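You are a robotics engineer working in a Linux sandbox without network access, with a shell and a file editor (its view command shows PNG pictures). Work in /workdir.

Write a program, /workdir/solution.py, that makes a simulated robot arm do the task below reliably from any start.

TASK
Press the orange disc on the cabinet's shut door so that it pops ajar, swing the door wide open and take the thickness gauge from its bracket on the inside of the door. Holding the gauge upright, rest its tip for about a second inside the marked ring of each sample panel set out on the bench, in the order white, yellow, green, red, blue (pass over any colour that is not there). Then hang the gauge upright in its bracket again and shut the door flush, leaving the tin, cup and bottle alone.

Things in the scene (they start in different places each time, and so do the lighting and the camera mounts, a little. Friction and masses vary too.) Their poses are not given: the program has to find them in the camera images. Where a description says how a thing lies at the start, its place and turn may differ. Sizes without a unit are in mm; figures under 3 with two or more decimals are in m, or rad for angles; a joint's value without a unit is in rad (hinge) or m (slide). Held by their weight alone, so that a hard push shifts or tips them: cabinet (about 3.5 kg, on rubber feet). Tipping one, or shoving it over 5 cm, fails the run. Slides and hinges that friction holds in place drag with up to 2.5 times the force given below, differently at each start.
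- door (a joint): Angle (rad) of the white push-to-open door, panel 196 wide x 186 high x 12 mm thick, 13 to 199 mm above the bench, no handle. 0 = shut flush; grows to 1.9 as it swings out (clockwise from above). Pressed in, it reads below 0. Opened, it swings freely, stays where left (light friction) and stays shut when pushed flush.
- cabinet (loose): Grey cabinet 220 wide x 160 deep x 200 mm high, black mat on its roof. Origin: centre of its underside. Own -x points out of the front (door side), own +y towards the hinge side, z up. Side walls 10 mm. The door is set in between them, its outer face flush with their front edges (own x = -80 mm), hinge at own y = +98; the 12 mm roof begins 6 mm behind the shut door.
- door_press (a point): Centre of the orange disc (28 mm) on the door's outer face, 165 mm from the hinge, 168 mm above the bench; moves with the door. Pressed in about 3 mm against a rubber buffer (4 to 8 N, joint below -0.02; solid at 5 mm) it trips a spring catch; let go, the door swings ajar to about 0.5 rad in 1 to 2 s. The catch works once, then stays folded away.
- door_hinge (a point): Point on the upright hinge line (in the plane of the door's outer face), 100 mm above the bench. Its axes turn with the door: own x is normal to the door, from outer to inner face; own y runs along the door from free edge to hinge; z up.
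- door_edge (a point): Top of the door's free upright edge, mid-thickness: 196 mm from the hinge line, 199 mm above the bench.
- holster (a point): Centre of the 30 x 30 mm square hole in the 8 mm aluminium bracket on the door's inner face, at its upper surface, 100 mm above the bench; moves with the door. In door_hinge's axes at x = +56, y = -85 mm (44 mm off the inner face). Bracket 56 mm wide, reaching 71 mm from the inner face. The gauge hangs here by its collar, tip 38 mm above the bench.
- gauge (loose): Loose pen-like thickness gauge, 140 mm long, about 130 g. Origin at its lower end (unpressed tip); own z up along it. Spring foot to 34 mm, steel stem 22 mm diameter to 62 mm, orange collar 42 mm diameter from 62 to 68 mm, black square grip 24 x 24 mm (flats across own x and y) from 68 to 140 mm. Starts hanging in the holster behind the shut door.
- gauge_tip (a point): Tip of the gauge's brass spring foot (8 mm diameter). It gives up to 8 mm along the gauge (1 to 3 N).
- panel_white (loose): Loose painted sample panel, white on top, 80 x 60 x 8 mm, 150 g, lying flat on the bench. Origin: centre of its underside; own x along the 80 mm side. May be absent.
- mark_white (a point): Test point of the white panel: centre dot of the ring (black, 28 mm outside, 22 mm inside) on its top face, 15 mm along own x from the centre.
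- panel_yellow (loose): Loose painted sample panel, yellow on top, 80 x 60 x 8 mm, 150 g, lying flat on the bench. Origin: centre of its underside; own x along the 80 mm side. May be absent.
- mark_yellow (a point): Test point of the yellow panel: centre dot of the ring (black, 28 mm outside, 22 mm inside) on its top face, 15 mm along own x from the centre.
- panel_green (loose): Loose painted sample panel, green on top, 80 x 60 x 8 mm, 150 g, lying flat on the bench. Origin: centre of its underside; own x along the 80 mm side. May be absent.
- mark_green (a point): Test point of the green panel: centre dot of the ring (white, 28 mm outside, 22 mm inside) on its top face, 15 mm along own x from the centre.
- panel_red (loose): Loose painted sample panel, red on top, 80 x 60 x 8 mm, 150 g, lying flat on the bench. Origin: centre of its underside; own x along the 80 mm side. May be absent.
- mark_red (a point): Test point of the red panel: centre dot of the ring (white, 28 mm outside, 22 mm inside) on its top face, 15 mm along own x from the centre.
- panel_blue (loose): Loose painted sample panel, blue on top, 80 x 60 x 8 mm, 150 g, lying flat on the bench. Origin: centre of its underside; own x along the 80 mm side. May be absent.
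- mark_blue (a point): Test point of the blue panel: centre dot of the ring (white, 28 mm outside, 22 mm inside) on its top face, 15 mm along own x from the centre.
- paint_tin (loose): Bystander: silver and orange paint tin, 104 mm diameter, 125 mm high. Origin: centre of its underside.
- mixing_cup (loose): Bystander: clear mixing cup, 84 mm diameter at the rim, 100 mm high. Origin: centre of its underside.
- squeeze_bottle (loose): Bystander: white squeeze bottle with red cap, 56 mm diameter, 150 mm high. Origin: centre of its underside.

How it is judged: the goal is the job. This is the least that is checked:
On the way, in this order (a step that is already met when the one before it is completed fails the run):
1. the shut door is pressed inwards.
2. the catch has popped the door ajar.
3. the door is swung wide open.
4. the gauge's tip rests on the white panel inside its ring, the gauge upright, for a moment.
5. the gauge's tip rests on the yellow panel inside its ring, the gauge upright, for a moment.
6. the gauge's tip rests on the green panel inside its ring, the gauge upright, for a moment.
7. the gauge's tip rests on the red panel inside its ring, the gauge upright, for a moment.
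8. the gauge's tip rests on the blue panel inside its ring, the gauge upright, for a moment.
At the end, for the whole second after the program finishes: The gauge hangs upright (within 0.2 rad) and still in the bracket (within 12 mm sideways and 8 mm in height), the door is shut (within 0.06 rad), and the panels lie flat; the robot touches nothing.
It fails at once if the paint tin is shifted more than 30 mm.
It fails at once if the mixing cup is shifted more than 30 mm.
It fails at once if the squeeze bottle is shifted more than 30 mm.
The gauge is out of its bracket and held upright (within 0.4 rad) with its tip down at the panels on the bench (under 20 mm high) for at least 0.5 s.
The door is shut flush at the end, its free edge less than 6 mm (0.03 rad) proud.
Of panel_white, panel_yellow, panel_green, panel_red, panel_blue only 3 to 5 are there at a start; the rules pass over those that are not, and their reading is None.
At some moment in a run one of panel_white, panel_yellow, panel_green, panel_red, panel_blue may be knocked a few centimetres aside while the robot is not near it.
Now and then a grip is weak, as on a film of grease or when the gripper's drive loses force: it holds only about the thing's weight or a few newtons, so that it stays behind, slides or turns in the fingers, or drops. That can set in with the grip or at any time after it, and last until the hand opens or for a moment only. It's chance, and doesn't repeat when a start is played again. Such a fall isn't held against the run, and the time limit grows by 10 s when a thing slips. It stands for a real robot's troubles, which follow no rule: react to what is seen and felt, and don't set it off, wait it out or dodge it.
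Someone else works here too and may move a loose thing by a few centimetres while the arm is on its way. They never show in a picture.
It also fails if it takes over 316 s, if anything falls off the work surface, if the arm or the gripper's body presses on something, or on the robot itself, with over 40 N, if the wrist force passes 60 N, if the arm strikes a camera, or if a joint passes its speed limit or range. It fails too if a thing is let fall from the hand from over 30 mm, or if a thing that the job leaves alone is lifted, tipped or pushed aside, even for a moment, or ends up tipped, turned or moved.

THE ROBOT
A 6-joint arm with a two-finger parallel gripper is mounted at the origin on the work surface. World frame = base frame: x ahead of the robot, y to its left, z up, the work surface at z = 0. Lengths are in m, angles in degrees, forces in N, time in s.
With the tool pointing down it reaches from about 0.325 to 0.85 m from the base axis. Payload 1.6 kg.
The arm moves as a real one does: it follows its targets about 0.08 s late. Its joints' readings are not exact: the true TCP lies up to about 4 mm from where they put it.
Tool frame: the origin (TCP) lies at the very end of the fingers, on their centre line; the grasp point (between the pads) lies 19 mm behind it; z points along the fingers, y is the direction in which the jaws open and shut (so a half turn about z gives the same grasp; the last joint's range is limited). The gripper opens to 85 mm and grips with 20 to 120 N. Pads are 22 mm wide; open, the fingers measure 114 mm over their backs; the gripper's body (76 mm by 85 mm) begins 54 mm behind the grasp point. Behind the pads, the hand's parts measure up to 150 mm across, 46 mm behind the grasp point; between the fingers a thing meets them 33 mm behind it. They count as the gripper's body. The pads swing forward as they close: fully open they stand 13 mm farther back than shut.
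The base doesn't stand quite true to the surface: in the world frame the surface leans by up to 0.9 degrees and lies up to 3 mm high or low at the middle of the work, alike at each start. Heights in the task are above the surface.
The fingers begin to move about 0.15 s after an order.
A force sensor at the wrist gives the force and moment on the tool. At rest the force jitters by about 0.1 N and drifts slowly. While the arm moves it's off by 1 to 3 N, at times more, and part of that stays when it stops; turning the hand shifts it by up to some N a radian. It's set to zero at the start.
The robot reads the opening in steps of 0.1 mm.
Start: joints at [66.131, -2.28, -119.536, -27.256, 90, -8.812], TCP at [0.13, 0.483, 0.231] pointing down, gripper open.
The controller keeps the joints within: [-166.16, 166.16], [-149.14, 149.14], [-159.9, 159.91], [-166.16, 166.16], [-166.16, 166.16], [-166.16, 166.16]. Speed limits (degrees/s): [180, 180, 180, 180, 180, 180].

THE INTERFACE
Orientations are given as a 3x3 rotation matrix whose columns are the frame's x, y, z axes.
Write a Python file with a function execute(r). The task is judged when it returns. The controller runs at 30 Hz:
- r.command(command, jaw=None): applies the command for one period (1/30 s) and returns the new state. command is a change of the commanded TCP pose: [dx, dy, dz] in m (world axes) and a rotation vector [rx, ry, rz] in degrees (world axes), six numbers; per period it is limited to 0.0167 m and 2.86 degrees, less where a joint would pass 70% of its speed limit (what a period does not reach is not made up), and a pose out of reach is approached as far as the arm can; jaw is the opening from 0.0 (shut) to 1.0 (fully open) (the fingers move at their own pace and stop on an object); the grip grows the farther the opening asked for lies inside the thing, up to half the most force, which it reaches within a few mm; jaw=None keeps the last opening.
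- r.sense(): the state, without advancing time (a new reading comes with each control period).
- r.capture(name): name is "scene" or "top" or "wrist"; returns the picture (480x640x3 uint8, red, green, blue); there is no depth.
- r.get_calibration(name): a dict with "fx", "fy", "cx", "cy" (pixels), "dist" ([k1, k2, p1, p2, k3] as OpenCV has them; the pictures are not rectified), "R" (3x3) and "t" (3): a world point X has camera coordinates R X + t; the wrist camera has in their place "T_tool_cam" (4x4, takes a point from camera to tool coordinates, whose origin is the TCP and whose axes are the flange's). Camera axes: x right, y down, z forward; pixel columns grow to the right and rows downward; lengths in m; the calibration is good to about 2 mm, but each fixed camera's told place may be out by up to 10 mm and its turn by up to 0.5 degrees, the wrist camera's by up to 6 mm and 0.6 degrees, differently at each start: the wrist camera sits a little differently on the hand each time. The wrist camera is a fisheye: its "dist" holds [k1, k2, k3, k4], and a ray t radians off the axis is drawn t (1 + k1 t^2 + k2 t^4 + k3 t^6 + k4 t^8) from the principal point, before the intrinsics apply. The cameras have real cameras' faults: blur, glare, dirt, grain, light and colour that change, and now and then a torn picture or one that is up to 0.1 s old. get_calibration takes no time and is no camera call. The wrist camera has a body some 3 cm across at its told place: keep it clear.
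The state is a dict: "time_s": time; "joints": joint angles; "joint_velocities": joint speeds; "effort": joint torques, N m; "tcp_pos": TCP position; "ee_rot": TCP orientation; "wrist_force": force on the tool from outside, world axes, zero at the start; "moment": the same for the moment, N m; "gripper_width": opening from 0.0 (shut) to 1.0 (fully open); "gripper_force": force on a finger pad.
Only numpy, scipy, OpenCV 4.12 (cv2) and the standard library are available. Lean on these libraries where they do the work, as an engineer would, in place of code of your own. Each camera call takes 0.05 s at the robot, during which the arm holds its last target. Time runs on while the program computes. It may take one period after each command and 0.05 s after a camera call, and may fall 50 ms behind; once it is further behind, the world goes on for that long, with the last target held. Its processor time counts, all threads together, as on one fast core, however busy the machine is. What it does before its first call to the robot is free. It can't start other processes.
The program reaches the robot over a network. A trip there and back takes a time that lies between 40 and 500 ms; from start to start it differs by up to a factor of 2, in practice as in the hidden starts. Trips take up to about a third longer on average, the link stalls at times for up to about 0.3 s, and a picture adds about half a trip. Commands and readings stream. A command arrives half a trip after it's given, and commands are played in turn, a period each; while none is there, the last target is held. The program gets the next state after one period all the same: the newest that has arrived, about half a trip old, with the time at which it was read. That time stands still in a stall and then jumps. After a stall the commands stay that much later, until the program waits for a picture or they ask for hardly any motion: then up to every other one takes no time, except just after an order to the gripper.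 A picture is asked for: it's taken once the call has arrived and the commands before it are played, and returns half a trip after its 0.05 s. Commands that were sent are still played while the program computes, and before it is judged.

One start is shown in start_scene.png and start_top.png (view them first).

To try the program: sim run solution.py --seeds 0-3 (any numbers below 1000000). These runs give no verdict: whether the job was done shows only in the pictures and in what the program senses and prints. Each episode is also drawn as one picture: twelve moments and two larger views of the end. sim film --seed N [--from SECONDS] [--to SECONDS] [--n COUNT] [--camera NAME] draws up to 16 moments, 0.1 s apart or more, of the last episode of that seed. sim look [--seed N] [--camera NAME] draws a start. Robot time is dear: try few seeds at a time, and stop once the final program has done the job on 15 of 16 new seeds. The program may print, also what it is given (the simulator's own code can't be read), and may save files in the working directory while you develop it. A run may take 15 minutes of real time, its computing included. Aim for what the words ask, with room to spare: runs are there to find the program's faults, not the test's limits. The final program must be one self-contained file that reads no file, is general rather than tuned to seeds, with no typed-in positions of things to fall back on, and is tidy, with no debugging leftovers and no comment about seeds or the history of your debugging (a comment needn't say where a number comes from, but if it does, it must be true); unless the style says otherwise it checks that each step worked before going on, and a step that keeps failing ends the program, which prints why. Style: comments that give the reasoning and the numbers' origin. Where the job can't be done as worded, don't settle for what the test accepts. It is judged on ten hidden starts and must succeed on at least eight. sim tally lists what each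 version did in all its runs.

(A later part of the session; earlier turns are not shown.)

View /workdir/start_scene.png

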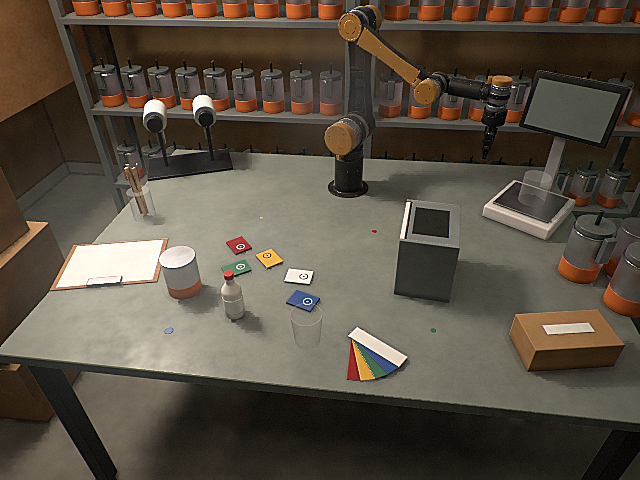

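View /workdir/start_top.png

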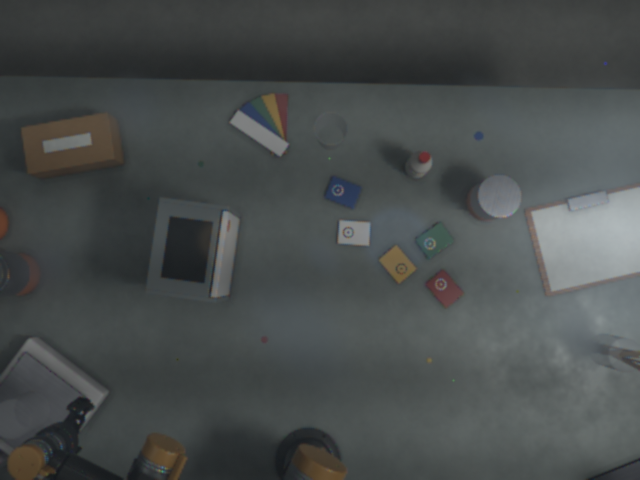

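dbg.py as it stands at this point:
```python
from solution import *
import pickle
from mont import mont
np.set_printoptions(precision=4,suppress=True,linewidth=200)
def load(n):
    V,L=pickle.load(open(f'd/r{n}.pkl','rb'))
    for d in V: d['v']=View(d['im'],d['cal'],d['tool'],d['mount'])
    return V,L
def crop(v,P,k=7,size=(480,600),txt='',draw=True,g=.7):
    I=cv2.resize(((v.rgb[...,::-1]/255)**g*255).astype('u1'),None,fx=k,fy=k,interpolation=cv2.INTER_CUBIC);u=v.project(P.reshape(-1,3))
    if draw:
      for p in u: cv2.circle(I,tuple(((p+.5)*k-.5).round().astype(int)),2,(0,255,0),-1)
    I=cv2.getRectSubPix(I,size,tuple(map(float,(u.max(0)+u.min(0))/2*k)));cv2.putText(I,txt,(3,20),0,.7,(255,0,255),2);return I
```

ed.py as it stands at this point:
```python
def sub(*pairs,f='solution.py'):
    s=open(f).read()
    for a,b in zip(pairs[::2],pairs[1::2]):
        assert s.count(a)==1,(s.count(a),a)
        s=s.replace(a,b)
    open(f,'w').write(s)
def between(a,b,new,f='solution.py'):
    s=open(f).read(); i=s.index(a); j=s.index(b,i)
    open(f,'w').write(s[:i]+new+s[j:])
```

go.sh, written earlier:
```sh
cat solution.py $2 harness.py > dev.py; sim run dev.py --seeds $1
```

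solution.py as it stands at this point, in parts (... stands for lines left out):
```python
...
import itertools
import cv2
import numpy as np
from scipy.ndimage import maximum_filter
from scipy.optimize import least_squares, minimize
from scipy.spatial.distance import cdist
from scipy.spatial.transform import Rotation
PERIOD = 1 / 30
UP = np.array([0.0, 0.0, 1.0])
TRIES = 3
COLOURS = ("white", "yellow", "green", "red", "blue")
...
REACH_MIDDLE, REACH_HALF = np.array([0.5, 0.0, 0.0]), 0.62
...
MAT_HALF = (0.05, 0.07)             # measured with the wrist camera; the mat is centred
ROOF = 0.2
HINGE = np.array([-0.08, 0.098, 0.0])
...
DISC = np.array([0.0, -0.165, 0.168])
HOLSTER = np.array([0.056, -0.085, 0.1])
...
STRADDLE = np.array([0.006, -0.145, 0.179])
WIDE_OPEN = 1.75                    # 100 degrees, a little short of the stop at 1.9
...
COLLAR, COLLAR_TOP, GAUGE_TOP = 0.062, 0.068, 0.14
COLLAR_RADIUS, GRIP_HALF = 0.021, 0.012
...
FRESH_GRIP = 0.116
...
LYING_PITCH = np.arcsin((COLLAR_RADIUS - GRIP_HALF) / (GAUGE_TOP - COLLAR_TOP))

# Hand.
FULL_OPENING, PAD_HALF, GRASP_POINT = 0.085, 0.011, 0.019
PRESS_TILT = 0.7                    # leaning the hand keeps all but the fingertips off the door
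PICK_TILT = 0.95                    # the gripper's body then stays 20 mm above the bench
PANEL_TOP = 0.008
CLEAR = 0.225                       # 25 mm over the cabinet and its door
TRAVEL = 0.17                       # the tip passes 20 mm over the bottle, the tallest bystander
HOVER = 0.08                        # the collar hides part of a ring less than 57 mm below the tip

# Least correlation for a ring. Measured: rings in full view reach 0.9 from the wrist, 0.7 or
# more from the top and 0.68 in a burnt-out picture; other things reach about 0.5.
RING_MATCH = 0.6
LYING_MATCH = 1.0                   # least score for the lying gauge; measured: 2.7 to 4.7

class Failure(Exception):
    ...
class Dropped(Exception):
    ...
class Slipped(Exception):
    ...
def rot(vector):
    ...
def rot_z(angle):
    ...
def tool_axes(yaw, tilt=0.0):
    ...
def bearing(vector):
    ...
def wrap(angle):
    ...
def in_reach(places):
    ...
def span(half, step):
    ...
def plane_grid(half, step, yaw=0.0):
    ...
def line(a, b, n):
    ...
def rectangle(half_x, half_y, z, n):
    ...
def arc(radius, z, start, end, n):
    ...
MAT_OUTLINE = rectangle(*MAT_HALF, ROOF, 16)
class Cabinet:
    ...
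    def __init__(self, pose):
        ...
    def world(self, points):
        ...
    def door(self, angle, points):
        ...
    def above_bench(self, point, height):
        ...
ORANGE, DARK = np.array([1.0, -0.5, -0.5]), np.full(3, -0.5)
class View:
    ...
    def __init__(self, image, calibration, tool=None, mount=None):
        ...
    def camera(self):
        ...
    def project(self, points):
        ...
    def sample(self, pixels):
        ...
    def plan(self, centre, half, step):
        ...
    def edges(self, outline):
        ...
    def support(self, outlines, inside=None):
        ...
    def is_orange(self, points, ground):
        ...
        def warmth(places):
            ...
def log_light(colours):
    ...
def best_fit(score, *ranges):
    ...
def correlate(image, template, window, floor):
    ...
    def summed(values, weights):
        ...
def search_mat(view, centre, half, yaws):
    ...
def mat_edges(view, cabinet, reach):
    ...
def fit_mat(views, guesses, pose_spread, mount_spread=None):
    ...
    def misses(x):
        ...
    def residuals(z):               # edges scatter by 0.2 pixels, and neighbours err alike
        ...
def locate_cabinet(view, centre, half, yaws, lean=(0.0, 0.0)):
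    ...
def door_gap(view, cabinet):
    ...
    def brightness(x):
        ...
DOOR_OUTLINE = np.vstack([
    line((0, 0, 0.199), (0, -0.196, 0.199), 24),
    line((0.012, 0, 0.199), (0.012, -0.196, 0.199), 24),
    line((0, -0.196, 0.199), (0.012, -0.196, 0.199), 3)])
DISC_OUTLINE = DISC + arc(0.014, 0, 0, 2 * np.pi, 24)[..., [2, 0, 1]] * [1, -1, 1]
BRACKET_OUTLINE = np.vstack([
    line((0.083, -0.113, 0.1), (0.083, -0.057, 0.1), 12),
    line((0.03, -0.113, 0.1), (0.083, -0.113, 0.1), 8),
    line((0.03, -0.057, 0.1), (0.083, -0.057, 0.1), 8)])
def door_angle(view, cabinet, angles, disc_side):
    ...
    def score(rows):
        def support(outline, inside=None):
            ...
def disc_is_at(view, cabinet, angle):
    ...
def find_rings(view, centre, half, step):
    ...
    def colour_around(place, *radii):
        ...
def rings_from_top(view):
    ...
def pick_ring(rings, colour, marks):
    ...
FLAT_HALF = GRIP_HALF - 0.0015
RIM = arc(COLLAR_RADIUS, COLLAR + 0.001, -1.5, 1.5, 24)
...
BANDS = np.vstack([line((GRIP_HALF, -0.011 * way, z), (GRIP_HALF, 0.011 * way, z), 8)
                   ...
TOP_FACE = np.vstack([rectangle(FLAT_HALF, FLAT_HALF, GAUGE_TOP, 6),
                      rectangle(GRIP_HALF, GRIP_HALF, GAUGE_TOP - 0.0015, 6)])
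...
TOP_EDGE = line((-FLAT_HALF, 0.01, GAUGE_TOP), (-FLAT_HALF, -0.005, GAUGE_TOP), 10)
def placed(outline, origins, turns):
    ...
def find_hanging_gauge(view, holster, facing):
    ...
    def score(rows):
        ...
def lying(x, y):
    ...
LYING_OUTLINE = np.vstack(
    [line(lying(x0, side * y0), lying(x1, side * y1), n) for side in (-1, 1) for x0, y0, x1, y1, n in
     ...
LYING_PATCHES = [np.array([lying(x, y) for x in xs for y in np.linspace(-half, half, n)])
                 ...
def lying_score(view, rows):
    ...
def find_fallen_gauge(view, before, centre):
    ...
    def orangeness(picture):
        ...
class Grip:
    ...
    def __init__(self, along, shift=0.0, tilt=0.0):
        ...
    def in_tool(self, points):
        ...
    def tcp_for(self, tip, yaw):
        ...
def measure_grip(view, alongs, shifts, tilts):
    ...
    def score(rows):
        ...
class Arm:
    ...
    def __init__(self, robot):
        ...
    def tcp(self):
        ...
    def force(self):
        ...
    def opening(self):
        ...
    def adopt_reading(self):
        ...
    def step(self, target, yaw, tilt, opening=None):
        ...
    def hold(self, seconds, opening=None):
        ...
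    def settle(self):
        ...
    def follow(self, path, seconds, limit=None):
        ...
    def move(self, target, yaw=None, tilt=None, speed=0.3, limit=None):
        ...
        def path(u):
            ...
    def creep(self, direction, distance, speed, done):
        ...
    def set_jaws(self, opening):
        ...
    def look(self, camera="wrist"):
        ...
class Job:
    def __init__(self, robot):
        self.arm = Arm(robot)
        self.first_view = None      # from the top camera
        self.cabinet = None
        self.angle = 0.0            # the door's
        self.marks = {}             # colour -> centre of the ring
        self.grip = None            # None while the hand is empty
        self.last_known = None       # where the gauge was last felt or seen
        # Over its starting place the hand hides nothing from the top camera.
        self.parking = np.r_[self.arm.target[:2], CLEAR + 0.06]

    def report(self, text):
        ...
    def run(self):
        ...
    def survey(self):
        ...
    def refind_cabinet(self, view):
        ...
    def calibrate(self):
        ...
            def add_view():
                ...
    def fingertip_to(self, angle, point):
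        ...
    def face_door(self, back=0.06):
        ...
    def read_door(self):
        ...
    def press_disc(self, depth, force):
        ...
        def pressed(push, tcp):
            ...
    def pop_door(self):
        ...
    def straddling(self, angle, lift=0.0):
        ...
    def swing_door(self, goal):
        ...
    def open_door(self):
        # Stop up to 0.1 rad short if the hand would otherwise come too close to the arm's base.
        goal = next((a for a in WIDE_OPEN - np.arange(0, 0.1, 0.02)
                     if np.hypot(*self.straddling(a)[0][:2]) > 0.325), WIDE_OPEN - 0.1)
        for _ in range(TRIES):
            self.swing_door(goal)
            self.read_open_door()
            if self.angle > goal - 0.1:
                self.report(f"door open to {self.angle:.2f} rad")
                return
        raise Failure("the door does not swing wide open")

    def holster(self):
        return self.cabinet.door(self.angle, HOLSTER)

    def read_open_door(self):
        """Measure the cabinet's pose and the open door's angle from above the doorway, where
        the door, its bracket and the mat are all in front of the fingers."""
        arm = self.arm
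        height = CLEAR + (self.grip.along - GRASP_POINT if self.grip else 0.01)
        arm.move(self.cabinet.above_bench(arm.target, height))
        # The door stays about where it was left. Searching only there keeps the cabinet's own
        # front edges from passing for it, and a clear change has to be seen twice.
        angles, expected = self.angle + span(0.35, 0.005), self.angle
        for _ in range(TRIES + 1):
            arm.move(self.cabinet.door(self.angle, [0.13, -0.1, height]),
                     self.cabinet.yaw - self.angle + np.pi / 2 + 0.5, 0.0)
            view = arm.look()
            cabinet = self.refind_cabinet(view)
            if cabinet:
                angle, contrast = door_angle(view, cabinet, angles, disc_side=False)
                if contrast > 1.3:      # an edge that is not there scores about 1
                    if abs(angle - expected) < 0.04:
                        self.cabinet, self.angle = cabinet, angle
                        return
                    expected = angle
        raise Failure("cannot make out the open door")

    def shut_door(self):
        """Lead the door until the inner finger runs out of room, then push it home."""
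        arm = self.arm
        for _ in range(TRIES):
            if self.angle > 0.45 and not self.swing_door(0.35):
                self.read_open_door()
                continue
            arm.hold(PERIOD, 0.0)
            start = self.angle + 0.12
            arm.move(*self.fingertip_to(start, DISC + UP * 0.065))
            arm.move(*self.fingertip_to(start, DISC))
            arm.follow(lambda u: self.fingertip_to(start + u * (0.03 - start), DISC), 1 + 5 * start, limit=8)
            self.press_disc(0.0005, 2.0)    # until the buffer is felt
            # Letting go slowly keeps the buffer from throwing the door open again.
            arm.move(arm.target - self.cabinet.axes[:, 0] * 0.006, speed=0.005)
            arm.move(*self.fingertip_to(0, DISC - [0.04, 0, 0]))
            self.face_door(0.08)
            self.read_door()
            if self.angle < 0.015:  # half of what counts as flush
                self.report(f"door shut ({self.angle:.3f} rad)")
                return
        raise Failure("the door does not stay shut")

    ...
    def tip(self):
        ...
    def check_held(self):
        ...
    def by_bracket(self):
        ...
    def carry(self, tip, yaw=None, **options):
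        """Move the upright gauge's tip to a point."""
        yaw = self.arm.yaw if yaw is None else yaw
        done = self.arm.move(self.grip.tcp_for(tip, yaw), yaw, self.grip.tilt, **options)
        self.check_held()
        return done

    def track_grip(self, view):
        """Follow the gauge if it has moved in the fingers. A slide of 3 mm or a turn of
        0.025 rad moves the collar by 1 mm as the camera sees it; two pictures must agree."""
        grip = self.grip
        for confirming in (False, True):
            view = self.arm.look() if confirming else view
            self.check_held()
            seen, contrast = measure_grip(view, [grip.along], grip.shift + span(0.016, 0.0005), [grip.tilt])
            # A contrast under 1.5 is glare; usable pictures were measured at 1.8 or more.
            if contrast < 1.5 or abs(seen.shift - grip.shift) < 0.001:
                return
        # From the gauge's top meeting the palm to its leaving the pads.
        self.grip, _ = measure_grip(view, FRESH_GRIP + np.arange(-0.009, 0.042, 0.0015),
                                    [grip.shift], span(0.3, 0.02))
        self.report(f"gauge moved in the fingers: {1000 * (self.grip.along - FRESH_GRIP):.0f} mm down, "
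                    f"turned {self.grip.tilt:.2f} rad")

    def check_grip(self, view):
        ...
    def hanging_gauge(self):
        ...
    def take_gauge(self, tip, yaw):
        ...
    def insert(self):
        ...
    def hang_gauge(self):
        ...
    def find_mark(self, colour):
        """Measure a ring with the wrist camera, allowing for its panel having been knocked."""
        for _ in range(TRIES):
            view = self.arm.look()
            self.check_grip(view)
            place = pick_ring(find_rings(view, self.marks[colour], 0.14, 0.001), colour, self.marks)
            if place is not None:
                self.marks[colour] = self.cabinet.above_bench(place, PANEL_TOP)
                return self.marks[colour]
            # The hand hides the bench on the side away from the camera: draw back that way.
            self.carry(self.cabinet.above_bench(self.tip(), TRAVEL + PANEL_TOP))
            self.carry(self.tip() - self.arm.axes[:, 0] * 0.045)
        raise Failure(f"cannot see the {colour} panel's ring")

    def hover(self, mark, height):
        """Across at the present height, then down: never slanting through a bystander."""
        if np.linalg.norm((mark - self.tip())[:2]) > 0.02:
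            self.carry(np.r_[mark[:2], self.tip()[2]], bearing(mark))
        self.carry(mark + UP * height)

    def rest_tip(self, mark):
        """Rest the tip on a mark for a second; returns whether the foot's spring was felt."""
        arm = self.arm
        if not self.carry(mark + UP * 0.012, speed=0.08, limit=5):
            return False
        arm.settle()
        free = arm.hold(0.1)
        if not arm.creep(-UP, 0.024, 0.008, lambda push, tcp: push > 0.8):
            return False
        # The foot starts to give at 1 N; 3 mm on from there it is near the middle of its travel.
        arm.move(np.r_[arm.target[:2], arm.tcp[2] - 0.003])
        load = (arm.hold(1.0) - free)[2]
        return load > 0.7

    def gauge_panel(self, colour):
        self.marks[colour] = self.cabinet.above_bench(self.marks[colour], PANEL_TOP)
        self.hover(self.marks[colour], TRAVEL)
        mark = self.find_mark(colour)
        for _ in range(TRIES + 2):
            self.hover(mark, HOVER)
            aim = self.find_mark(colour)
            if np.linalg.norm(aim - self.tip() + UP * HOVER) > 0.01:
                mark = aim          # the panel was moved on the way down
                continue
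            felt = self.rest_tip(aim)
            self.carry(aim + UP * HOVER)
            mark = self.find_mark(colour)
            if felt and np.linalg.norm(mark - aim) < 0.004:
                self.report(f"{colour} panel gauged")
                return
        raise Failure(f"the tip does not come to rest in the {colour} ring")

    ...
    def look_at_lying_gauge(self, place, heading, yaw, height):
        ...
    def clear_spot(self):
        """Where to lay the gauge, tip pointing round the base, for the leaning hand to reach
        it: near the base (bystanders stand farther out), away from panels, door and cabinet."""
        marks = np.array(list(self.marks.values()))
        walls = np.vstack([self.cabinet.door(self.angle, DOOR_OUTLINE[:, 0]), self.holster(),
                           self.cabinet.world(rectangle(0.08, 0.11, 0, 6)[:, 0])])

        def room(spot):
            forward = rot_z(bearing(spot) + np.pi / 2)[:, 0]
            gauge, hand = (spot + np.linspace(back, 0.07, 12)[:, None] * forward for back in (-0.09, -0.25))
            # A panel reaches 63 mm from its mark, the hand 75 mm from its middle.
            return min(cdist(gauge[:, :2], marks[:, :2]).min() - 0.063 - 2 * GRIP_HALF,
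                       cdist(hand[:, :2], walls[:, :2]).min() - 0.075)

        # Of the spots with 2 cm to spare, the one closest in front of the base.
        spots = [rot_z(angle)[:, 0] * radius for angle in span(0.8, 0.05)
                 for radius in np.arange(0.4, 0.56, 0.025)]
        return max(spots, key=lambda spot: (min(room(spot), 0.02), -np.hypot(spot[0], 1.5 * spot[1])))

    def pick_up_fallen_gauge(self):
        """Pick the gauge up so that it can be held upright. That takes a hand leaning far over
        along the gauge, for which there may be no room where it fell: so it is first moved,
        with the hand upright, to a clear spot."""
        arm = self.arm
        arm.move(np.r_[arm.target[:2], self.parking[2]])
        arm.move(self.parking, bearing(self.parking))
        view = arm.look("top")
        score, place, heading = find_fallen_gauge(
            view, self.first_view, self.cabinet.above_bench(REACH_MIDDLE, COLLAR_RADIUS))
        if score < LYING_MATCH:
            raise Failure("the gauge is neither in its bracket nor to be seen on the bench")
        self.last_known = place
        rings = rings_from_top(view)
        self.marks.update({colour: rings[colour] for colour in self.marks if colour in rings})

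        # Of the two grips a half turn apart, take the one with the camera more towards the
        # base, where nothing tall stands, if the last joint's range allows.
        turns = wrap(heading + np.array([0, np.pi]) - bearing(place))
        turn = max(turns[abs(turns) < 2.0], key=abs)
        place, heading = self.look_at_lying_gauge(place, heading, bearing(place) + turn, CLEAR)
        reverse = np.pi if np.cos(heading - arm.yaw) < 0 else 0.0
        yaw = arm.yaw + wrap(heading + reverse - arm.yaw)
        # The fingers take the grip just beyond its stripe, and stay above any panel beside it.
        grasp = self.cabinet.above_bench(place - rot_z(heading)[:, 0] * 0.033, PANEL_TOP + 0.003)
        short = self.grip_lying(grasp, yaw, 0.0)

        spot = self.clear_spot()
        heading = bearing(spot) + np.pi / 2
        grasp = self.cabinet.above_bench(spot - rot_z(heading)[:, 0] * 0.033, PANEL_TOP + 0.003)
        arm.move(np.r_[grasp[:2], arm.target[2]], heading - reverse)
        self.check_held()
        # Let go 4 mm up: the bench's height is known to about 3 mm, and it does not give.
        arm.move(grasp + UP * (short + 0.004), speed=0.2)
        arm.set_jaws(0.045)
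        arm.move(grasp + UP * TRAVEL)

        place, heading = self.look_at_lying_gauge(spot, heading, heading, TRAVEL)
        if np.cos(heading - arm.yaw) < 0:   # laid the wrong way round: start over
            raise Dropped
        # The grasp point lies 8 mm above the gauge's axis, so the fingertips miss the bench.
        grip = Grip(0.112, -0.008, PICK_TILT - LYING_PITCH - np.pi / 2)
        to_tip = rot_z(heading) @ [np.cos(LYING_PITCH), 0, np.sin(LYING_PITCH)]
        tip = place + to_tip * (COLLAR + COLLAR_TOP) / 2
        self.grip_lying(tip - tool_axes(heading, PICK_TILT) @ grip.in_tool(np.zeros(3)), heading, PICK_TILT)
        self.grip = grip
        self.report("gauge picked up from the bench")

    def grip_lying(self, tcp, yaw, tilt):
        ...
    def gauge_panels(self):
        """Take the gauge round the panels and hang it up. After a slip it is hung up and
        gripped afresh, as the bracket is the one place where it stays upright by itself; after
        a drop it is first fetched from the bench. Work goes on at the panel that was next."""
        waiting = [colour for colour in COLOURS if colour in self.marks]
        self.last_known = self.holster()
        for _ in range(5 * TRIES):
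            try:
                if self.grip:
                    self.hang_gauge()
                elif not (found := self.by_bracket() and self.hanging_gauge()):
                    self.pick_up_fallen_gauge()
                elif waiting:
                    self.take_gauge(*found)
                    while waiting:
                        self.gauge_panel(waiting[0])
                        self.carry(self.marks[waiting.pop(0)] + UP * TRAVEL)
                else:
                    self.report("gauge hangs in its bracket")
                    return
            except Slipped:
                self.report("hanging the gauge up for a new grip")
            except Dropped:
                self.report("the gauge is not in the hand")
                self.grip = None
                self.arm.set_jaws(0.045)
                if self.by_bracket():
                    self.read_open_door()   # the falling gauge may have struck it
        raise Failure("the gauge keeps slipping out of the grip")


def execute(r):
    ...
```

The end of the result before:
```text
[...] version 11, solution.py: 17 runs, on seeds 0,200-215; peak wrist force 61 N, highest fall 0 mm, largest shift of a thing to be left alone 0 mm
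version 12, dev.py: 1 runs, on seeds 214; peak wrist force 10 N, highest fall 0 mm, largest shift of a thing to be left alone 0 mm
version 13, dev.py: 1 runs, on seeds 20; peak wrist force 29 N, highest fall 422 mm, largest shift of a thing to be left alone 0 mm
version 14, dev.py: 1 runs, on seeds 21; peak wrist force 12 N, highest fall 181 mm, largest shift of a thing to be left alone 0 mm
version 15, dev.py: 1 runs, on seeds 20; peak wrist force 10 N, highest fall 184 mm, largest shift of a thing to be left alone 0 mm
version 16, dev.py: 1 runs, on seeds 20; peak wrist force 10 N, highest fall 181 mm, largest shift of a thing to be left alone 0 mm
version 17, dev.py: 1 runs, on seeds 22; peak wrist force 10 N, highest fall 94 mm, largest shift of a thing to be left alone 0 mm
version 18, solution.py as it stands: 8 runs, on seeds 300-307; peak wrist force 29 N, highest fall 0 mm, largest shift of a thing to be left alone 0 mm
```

```bash
cd /workdir && cat > q2.py <<'E'
from dbg import *
cv2.setNumThreads(1)
cal,sh,log=pickle.load(open('d/p2.pkl','rb'))
D=[]
for s in range(48):
    v=View(cv2.imread(f'tops/{s}.png')[...,::-1],cal['top'])
    c=locate_cabinet(v,REACH_MIDDLE+UP*ROOF,REACH_HALF,np.arange(0,np.pi,.1))
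    c=max(c,Cabinet(c.pose-[0,0,0,np.pi,0,0]),key=lambda c:door_gap(v,c))
    R=rings_from_top(v)
    W=c.door(1.74,np.vstack([DOOR_OUTLINE[:,0]]))
    d=sorted((cdist(p[None,:2],W[:,:2]).min(),k) for k,p in R.items())
    p=R[d[0][1]]
    loc=((p-c.origin)@c.axes-HINGE)@rot_z(-1.74)
    D.append(d[0][0]);print(s,'%.0f'%(d[0][0]*1e3),loc[:2].round(3),'r %.2f'%np.hypot(*p[:2]),end=' | ' if s%3<2 else '\n')
print(np.sort(D).round(3))
E
python3 q2.py
```

```text
0 373 [ 0.267 -0.467] r 0.47 | 1 314 [ 0.154 -0.476] r 0.57 | 2 174 [ 0.18 -0.24] r 0.56
3 185 [ 0.184 -0.26 ] r 0.57 | 4 244 [ 0.251 -0.241] r 0.58 | 5 313 [ 0.297 -0.321] r 0.61
6 137 [ 0.077 -0.316] r 0.43 | 7 395 [ 0.364 -0.374] r 0.68 | 8 220 [ 0.232 -0.143] r 0.70
9 30 [ 0.029 -0.22 ] r 0.51 | 10 314 [ 0.234 -0.417] r 0.54 | 11 193 [ 0.06  -0.382] r 0.44
12 239 [ 0.251 -0.128] r 0.57 | 13 250 [ 0.23  -0.316] r 0.56 | 14 260 [ 0.12  -0.432] r 0.55
15 190 [ 0.201 -0.184] r 0.59 | 16 144 [ 0.065 -0.33 ] r 0.43 | 17 269 [ 0.023 -0.465] r 0.46
18 170 [ 0.176 -0.237] r 0.50 | 19 281 [ 0.149 -0.441] r 0.51 | 20 322 [ 0.042 -0.516] r 0.44
21 177 [ 0.186 -0.221] r 0.56 | 22 243 [ 0.113 -0.417] r 0.58 | 23 210 [ 0.221 -0.202] r 0.59
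24 261 [ 0.144 -0.421] r 0.44 | 25 165 [ 0.14  -0.299] r 0.51 | 26 135 [ 0.143 -0.223] r 0.61
27 306 [ 0.297 -0.303] r 0.68 | 28 248 [ 0.259 -0.185] r 0.57 | 29 346 [ 0.332 -0.323] r 0.59
30 245 [ 0.216 -0.329] r 0.59 | 31 120 [ 0.132 -0.15 ] r 0.52 | 32 247 [ 0.202 -0.352] r 0.52
33 159 [ 0.157 -0.259] r 0.52 | 34 125 [ 0.137 -0.154] r 0.58 | 35 240 [ 0.157 -0.386] r 0.55
36 129 [ 0.128 -0.249] r 0.56 | 37 164 [ 0.176 -0.175] r 0.55 | 38 190 [ 0.037 -0.384] r 0.52
39 289 [ 0.288 -0.278] r 0.72 | 40 243 [ 0.255 -0.171] r 0.51 | 41 139 [ 0.032 -0.333] r 0.49
42 165 [ 0.041 -0.358] r 0.49 | 43 134 [ 0.134 -0.249] r 0.58 | 44 137 [ 0.146 -0.213] r 0.57
45 114 [ 0.113 -0.246] r 0.52 | 46 125 [ 0.125 -0.247] r 0.53 | 47 235 [ 0.243 -0.235] r 0.63
[0.03  0.114 0.12  0.125 0.125 0.129 0.134 0.135 0.137 0.137 0.139 0.144 0.159 0.164 0.165 0.165 0.17  0.174 0.177 0.185 0.19  0.19  0.193 0.21  0.22  0.235 0.239 0.24  0.243 0.243 0.244 0.245 0.247
 0.248 0.25  0.26  0.261 0.269 0.281 0.289 0.306 0.313 0.314 0.314 0.322 0.346 0.373 0.395]
```

```bash
cd /workdir && cat > q3.py <<'E'
from dbg import *
cal,sh,log=pickle.load(open('d/p2.pkl','rb'))
I=cv2.imread('tops/9.png');v=View(I[...,::-1],cal['top'])
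c=locate_cabinet(v,REACH_MIDDLE+UP*ROOF,REACH_HALF,np.arange(0,np.pi,.1))
t=Cabinet(c.pose-[0,0,0,np.pi,0,0]);print(c.pose,door_gap(v,c),door_gap(v,t))
c=max(c,t,key=lambda c:door_gap(v,c))
R=rings_from_top(v);print(R)
I=cv2.resize(I,None,fx=2,fy=2)
for p in v.project(np.vstack([c.door(1.74,DOOR_OUTLINE[:,0]*[1,1,0]),c.world(MAT_OUTLINE[:,0]),*R.values()])): cv2.circle(I,tuple((p*2).round().astype(int)),2,(0,255,0),-1)
cv2.imwrite('t.png',I)
E
python3 q3.py
```

View /workdir/t.png

```text
[ 0.5514  0.2929 -0.      1.7731  0.      0.    ] 105.31517 -0.7320862
{'green': array([ 0.644, -0.082,  0.008]), 'yellow': array([ 0.508, -0.024,  0.008]), 'red': array([ 0.588, -0.282,  0.008]), 'white': array([ 0.346, -0.258,  0.008])}
```

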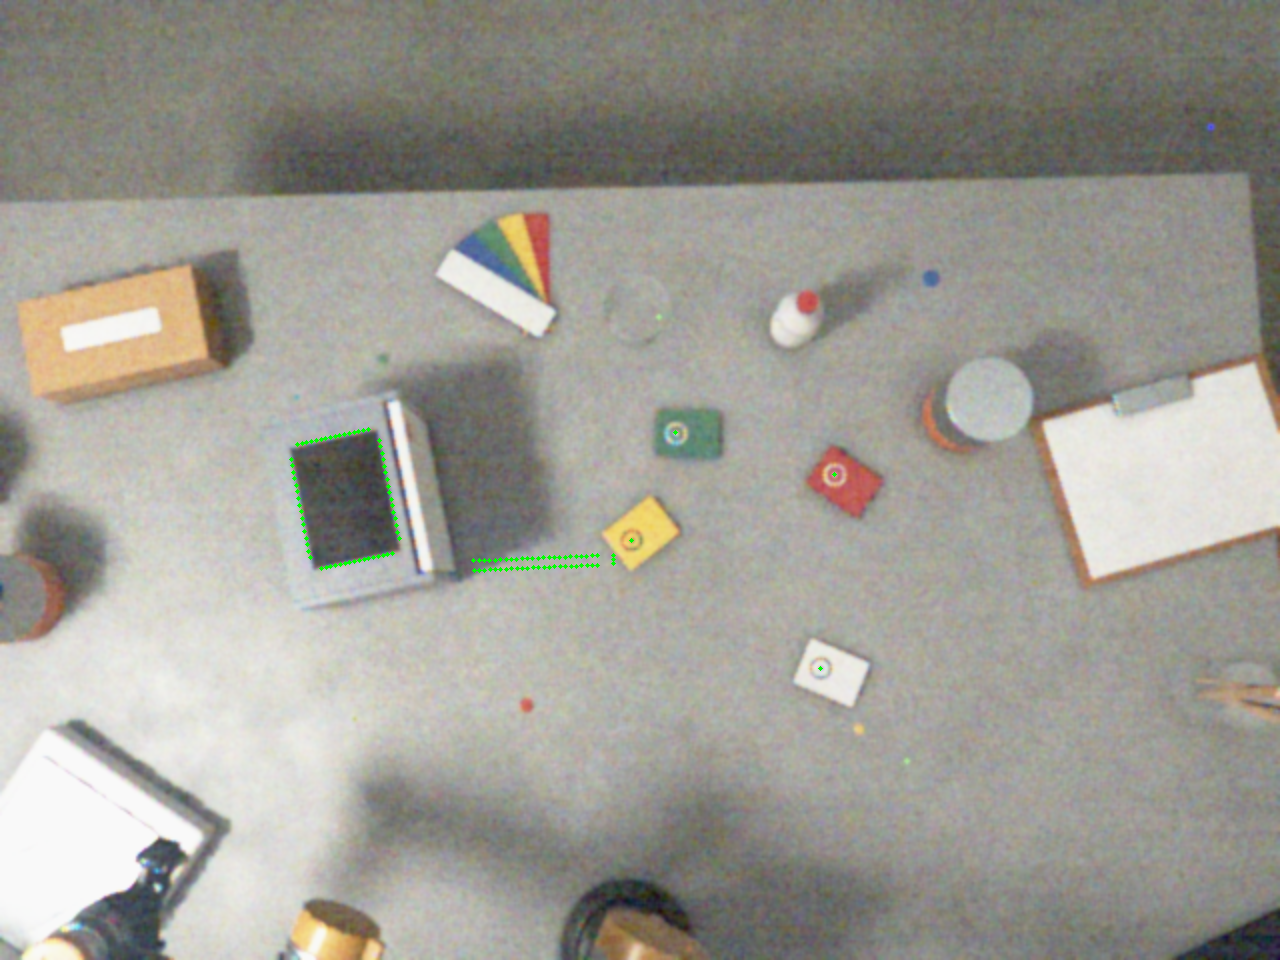

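```bash
cd /workdir && cp solution.py v18.py && cat > e1.py <<'E'
from ed import *
sub('''TRAVEL = 0.17                       # the tip passes 20 mm over the bottle, the tallest bystander
''','''OVER_BOTTLE = 0.17                  # 20 mm over the tallest bystander
ROOM = 0.008                        # least gap from hand to door: twice the arm's own error
''',
'''        arm.move(grasp + UP * TRAVEL)
''','''        arm.move(grasp + UP * OVER_BOTTLE)
''',
'heading, heading, TRAVEL)','heading, heading, OVER_BOTTLE)',
'''        self.last_known = None       #''','''        self.last_known = None      #''',
'''    def read_open_door(self):
''','''    def walls(self, angle):
        """Points round the cabinet, the door at `angle` and its bracket."""
        return np.vstack([self.cabinet.door(angle, np.vstack([DOOR_OUTLINE, BRACKET_OUTLINE])[:, 0]),
                          self.cabinet.world(rectangle(0.08, 0.11, 0, 6)[:, 0])])

    def read_open_door(self):
''',
'''        walls = np.vstack([self.cabinet.door(self.angle, DOOR_OUTLINE[:, 0]), self.holster(),
                           self.cabinet.world(rectangle(0.08, 0.11, 0, 6)[:, 0])])
''','''        walls = self.walls(self.angle)
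''',
'''    def track_grip(self, view):
''','''    def carry_over(self, point, yaw=None):
        """Straight up, then across above everything: never slanting through door or bystander."""
        self.carry(self.cabinet.above_bench(self.tip(), CLEAR))
        self.carry(self.cabinet.above_bench(point, CLEAR), yaw)

    def nudge_door(self, goal):
        """Ease the free-swinging door round while the hand is full: the gauge's steel stem leans
        on its top 16 mm, and goes slowly enough for the door not to run on."""
        arm, side = self.arm, np.sign(self.angle - goal)
        # Half the door's thickness and the stem's radius out from the door's middle.
        tip = np.array([0.006 - side * 0.017, -0.17, 0.149])
        start = self.angle + side * 0.08
        self.carry_over(self.cabinet.door(start, tip), self.cabinet.yaw - self.angle)

        def path(u):
            place = self.cabinet.door(start + u * (goal - start), tip)
            return self.grip.tcp_for(place, arm.yaw), arm.yaw, arm.tilt

        if self.carry(self.cabinet.door(start, tip), speed=0.06, limit=6):
            if arm.follow(path, 1 + 5 * abs(goal - start), limit=6):
                self.angle = goal
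        self.read_open_door()
        self.report(f"door nudged to {self.angle:.2f} rad")

    def track_grip(self, view):
''',
'''                self.read_open_door()
                self.check_held()
''','''                self.read_open_door()
                if self.angle < WIDE_OPEN - 0.2:    # the hand needs room beside the cabinet
                    self.nudge_door(WIDE_OPEN - 0.1)
                self.check_held()
''',
'''            self.carry(self.cabinet.above_bench(self.tip(), TRAVEL + PANEL_TOP))
            self.carry(self.tip() - self.arm.axes[:, 0] * 0.045)
''','''            self.carry_over(self.tip() - self.arm.axes[:, 0] * 0.045)
''',
'''                        self.carry(self.marks[waiting.pop(0)] + UP * TRAVEL)
''','''                        del waiting[0]
''')
between('    def hover(self, mark, height):','    def rest_tip(','''    def room(self, mark, yaw, angle):
        """Gap between the hand over a mark and the door at `angle`, counted up to 2 cm. With the
        tip on a panel, the hand's 76 x 150 mm reach below the door's top; and nothing may stand
        between the ring and the camera, whose far side is 90 mm ahead."""
        x, y, _ = ((self.walls(angle) - mark) @ rot_z(yaw)).T
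        return min(np.max([-x - 0.038, x - 0.09, abs(y) - 0.075], axis=0).min(), 0.02)

    def best_yaw(self, mark, angle):
        """Facing away from the base, or turned from there as little as makes the most room."""
        yaws = bearing(mark) + np.array(sorted(span(1.8, 0.15), key=abs))
        return max(yaws, key=lambda yaw: self.room(mark, yaw, angle))

    def make_room(self, mark):
        """Move the door aside if no turn of the hand gets past it to this mark."""
        def room_at(angle):
            return self.room(mark, self.best_yaw(mark, angle), angle)

        for _ in range(TRIES):
            if room_at(self.angle) > ROOM:
                return
            self.nudge_door(max(np.arange(WIDE_OPEN - 0.1, 0.8, -0.1), key=room_at))
        raise Failure("a panel lies where there is no room for the hand")

    def hover(self, mark):
        self.make_room(mark)
        if (np.linalg.norm((mark - self.tip())[:2]) > 0.02
                or self.room(mark, self.arm.yaw, self.angle) <= ROOM):
            self.carry_over(mark, self.best_yaw(mark, self.angle))
        self.carry(mark + UP * HOVER)

''')
sub('''        self.marks[colour] = self.cabinet.above_bench(self.marks[colour], PANEL_TOP)
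        self.hover(self.marks[colour], TRAVEL)
''','''        mark = self.marks[colour] = self.cabinet.above_bench(self.marks[colour], PANEL_TOP)
        self.carry_over(mark, self.best_yaw(mark, self.angle))
''','''            self.hover(mark, HOVER)
''','''            self.hover(mark)
''','''            if np.linalg.norm(aim - self.tip() + UP * HOVER) > 0.01:
                mark = aim          # the panel was moved on the way down
''','''            if (np.linalg.norm(aim - self.tip() + UP * HOVER) > 0.01
                    or self.room(aim, self.arm.yaw, self.angle) < ROOM / 2):
                mark = aim          # the panel was moved on the way down
''')
E
python3 e1.py; grep -n TRAVEL solution.py; python3 -m pyflakes solution.py 2>/dev/null
cat > x1.py <<'E'

_mr=Job.make_room
def _m(self,mark):
    y=self.best_yaw(mark,self.angle)
    print('  ring to door %.0f mm, turn %.2f room %.3f'%(1e3*cdist(mark[None,:2],self.walls(self.angle)[:,:2]).min(),y-bearing(mark),self.room(mark,y,self.angle)))
    _mr(self,mark)
Job.make_room=_m
E
sh go.sh 305,9 x1.py
```

```text
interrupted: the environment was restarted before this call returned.
```

Call bash:
```json
{"restart": true}
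```

```bash
cd /workdir; md5sum solution.py v18.py v11.py; ls -la e1.py x1.py dev.py; grep -c nudge_door solution.py; grep -n TRAVEL solution.py; nproc; timeout 30 sim tally | tail -4
```

```text
c31a045d354d8463d1fec61aa3b71123  solution.py
e902f4c0f5d0c78cc6c32dc7dda1ffde  v18.py
a254508c437d2dd36469fb9f13bcd9cf  v11.py
-rw-r--r-- 1 agent agent 60617 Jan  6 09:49 dev.py
-rw-r--r-- 1 agent agent  5469 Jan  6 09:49 e1.py
-rw-r--r-- 1 agent agent   275 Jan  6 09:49 x1.py
3
4
version 17, dev.py: 1 runs, on seeds 22; peak wrist force 10 N, highest fall 94 mm, largest shift of a thing to be left alone 0 mm
version 18, solution.py: 8 runs, on seeds 300-307; peak wrist force 29 N, highest fall 0 mm, largest shift of a thing to be left alone 0 mm
version 19, dev.py: 2 runs, on seeds 9,305; peak wrist force 10 N, highest fall 0 mm, largest shift of a thing to be left alone 0 mm
The program as it stands hasn't run.
```

```bash
cd /workdir && cp solution.py v19.py; for f in $(grep -l "ring to door" /tmp/bash_jobs.*/*/stdout 2>/dev/null); do echo $f; cat $f; done; ls -lat pics | head -14; ls -lat d | head -4
(timeout 480 sim run solution.py --seeds 308-311 > run308.log 2>&1 &)
```

```text
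total 128104
drwxr-xr-x 5 agent agent    4096 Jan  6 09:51 ..
-rw-r--r-- 1 agent agent 1550531 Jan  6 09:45 part_18_305.png
drwxr-xr-x 2 agent agent    4096 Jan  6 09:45 .
-rw-r--r-- 1 agent agent 1860148 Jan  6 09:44 film_52_307.png
-rw-r--r-- 1 agent agent 1927477 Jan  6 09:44 film_52_306.png
-rw-r--r-- 1 agent agent 1843656 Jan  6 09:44 film_52_305.png
-rw-r--r-- 1 agent agent 1834752 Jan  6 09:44 film_52_304.png
-rw-r--r-- 1 agent agent 1868952 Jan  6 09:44 film_52_303.png
-rw-r--r-- 1 agent agent 1866986 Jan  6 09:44 film_52_302.png
-rw-r--r-- 1 agent agent 1852321 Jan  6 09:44 film_52_301.png
-rw-r--r-- 1 agent agent 1788205 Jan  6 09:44 film_52_300.png
-rw-r--r-- 1 agent agent 1805562 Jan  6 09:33 film_44_22.png
-rw-r--r-- 1 agent agent 1839011 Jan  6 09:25 film_43_20.png
total 421532
drwxr-xr-x 5 agent agent     4096 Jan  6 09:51 ..
-rw-r--r-- 1 agent agent 29393355 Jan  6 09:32 r015331.pkl
drwxr-xr-x 2 agent agent     4096 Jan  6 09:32 .
```

```bash
cd /workdir && (timeout 420 sim run solution.py --seeds 305,9 > run305.log 2>&1 &); for i in $(seq 60); do sleep 5; pgrep -f "sim run" >/dev/null || break; done; cat run305.log run308.log
```

```bash
cd /workdir && for i in $(seq 26); do grep -q " run$" run308.log && grep -q " run$" run305.log && break; sleep 5; done; pgrep -af "sim run"; cat run305.log run308.log; timeout 20 sim tally | tail -3
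```

```text
seed 305: ran (132.82 s, 3.35 s of it while the program computed)
  peaks (forces smoothed over 0.04 s; joint_speed as a share of its limit): {'wrist_N': 10.0, 'joint_speed': 0.5}; upsets: ['panel_white knocked at 15.7 s', 'panel_white was moved 32 mm at 33.3 s']
  printed:
      0.9 s  panels: white, yellow, green
     16.2 s  wrist camera calibrated, cabinet located
     26.9 s  door popped ajar to 0.51 rad
     42.3 s  door open to 1.74 rad
     52.3 s  gauge taken
     65.2 s  white panel gauged
     77.2 s  yellow panel gauged
     88.8 s  green panel gauged
    108.4 s  gauge hangs in its bracket
    131.3 s  door shut (0.009 rad)
    131.3 s  done
seed 308: ran (144.77 s, 3.42 s of it while the program computed)
  peaks (forces smoothed over 0.04 s; joint_speed as a share of its limit): {'wrist_N': 10.22, 'joint_speed': 0.49}; upsets: ['panel_white was moved 21 mm at 34.2 s', 'panel_yellow knocked at 42.6 s']
  printed:
      1.1 s  panels: white, yellow, green, red
     16.2 s  wrist camera calibrated, cabinet located
     27.1 s  door popped ajar to 0.51 rad
     42.4 s  door open to 1.73 rad
     52.9 s  gauge taken
     65.0 s  white panel gauged
     76.9 s  yellow panel gauged
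     88.2 s  green panel gauged
     99.1 s  red panel gauged
    119.7 s  gauge hangs in its bracket
    143.3 s  door shut (0.004 rad)
    143.3 s  done
seed 309: ran (129.21 s, 3.34 s of it while the program computed)
  peaks (forces smoothed over 0.04 s; joint_speed as a share of its limit): {'wrist_N': 10.62, 'joint_speed': 0.5}; upsets: ['panel_yellow knocked at 33.5 s']
  printed:
      0.8 s  panels: yellow, red, blue
     14.9 s  wrist camera calibrated, cabinet located
     25.4 s  door popped ajar to 0.51 rad
     40.5 s  door open to 1.75 rad
     50.2 s  gauge taken
     63.0 s  yellow panel gauged
     74.5 s  red panel gauged
     85.4 s  blue panel gauged
    104.7 s  gauge hangs in its bracket
    127.7 s  door shut (0.003 rad)
    127.7 s  done
seed 310: ran (142.07 s, 3.44 s of it while the program computed)
  peaks (forces smoothed over 0.04 s; joint_speed as a share of its limit): {'wrist_N': 9.91, 'joint_speed': 0.52}
  printed:
      1.0 s  panels: yellow, green, red, blue
     15.6 s  wrist camera calibrated, cabinet located
     26.3 s  door popped ajar to 0.51 rad
     41.4 s  door open to 1.73 rad
     51.6 s  gauge taken
     62.9 s  yellow panel gauged
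     74.1 s  green panel gauged
     86.1 s  red panel gauged
     97.8 s  blue panel gauged
    117.6 s  gauge hangs in its bracket
    140.5 s  door shut (0.003 rad)
    140.5 s  done
seed 311: ran (142.56 s, 3.67 s of it while the program computed)
  peaks (forces smoothed over 0.04 s; joint_speed as a share of its limit): {'wrist_N': 10.06, 'joint_speed': 0.52}; upsets: ['panel_yellow knocked at 30.4 s']
  printed:
      1.0 s  panels: white, yellow, red, blue
     15.9 s  wrist camera calibrated, cabinet located
     26.7 s  door popped ajar to 0.51 rad
     41.9 s  door open to 1.75 rad
     52.0 s  gauge taken
     63.6 s  white panel gauged
     75.3 s  yellow panel gauged
     85.8 s  red panel gauged
     96.7 s  blue panel gauged
    117.6 s  gauge hangs in its bracket
    141.1 s  door shut (0.004 rad)
    141.1 s  done
seed 308 drawn, picture: /workdir/pics/film_58_308.png
seed 309 drawn, picture: /workdir/pics/film_58_309.png
seed 310 drawn, picture: /workdir/pics/film_58_310.png
seed 311 drawn, picture: /workdir/pics/film_58_311.png
4 run
version 18, solution.py: 8 runs, on seeds 300-307; peak wrist force 29 N, highest fall 0 mm, largest shift of a thing to be left alone 0 mm
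version 19, dev.py: 2 runs, on seeds 9,305; peak wrist force 10 N, highest fall 0 mm, largest shift of a thing to be left alone 0 mm
version 20, solution.py as it stands: 6 runs, on seeds 9,305,308-311; peak wrist force 11 N, highest fall 0 mm, largest shift of a thing to be left alone 0 mm
```

```bash
cd /workdir && timeout 190 sim run solution.py --seeds 9; python3 -c "
import cv2,numpy as np
I=[cv2.imread(f'pics/film_58_{s}.png')[675:] for s in range(308,312)]
cv2.imwrite('t.png',cv2.resize(np.vstack([np.hstack(I[:2]),np.hstack(I[2:])]),None,fx=.7,fy=.7,interpolation=cv2.INTER_AREA))"; cmp solution.py v19.py && echo unchanged; grep -nEi "seed|debug|dbg|pickle|open\(|print\(" solution.py
```

View /workdir/t.png

```text
unchanged
667:        print(f"{self.arm.state['time_s']:5.1f} s  {text}")
```

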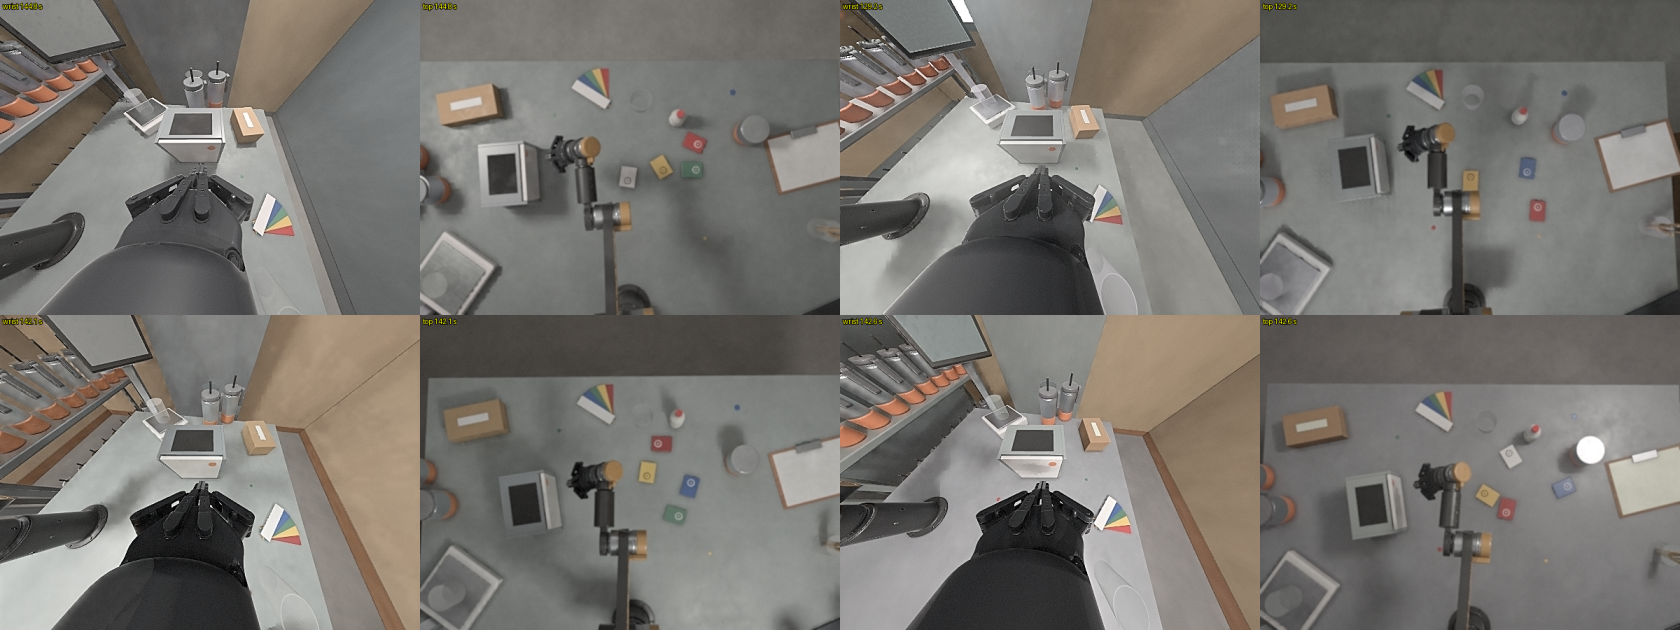

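```bash
cd /workdir && timeout 10 sim tally | tail -2; timeout 50 sim film --seed 9 --n 12 --camera scene; f=$(ls -t pics/*_9.png | head -1); ls -la $f; cp $f t2.png
```

View /workdir/t2.png

```text
version 19, dev.py: 2 runs, on seeds 9,305; peak wrist force 10 N, highest fall 0 mm, largest shift of a thing to be left alone 0 mm
version 20, solution.py as it stands: 7 runs, on seeds 9,305,308-311; peak wrist force 11 N, highest fall 0 mm, largest shift of a thing to be left alone 0 mm
picture: /workdir/pics/part_19_9.png
-rw-r--r-- 1 agent agent 1175626 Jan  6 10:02 pics/part_19_9.png
```

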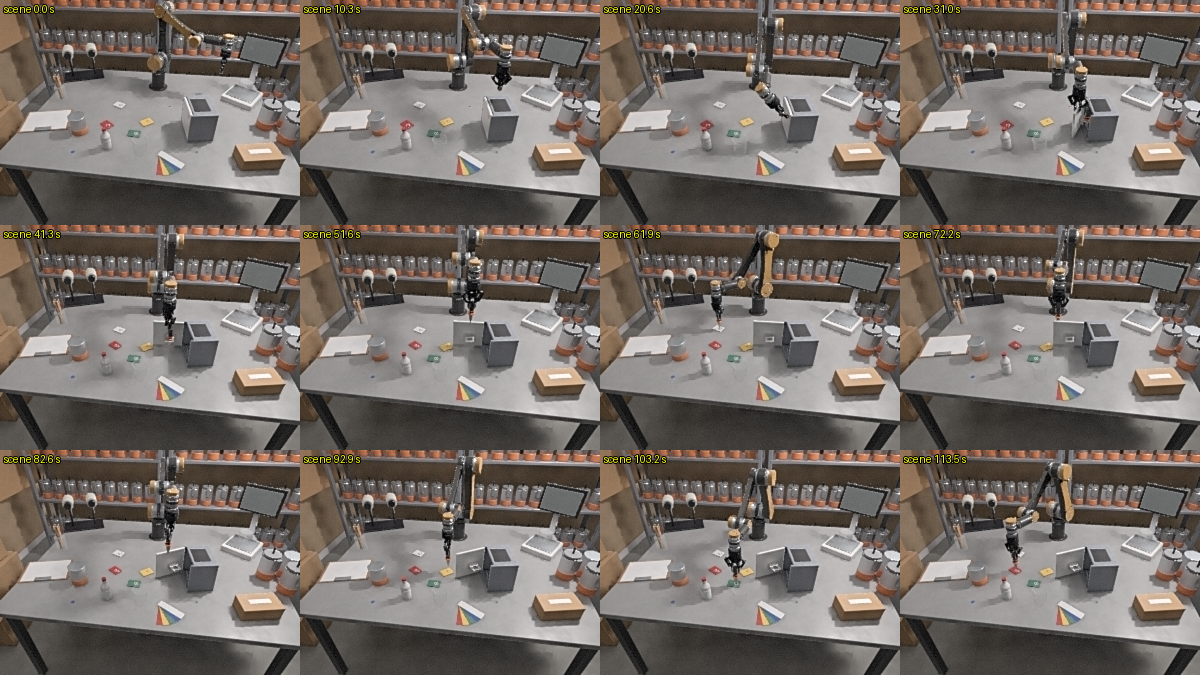

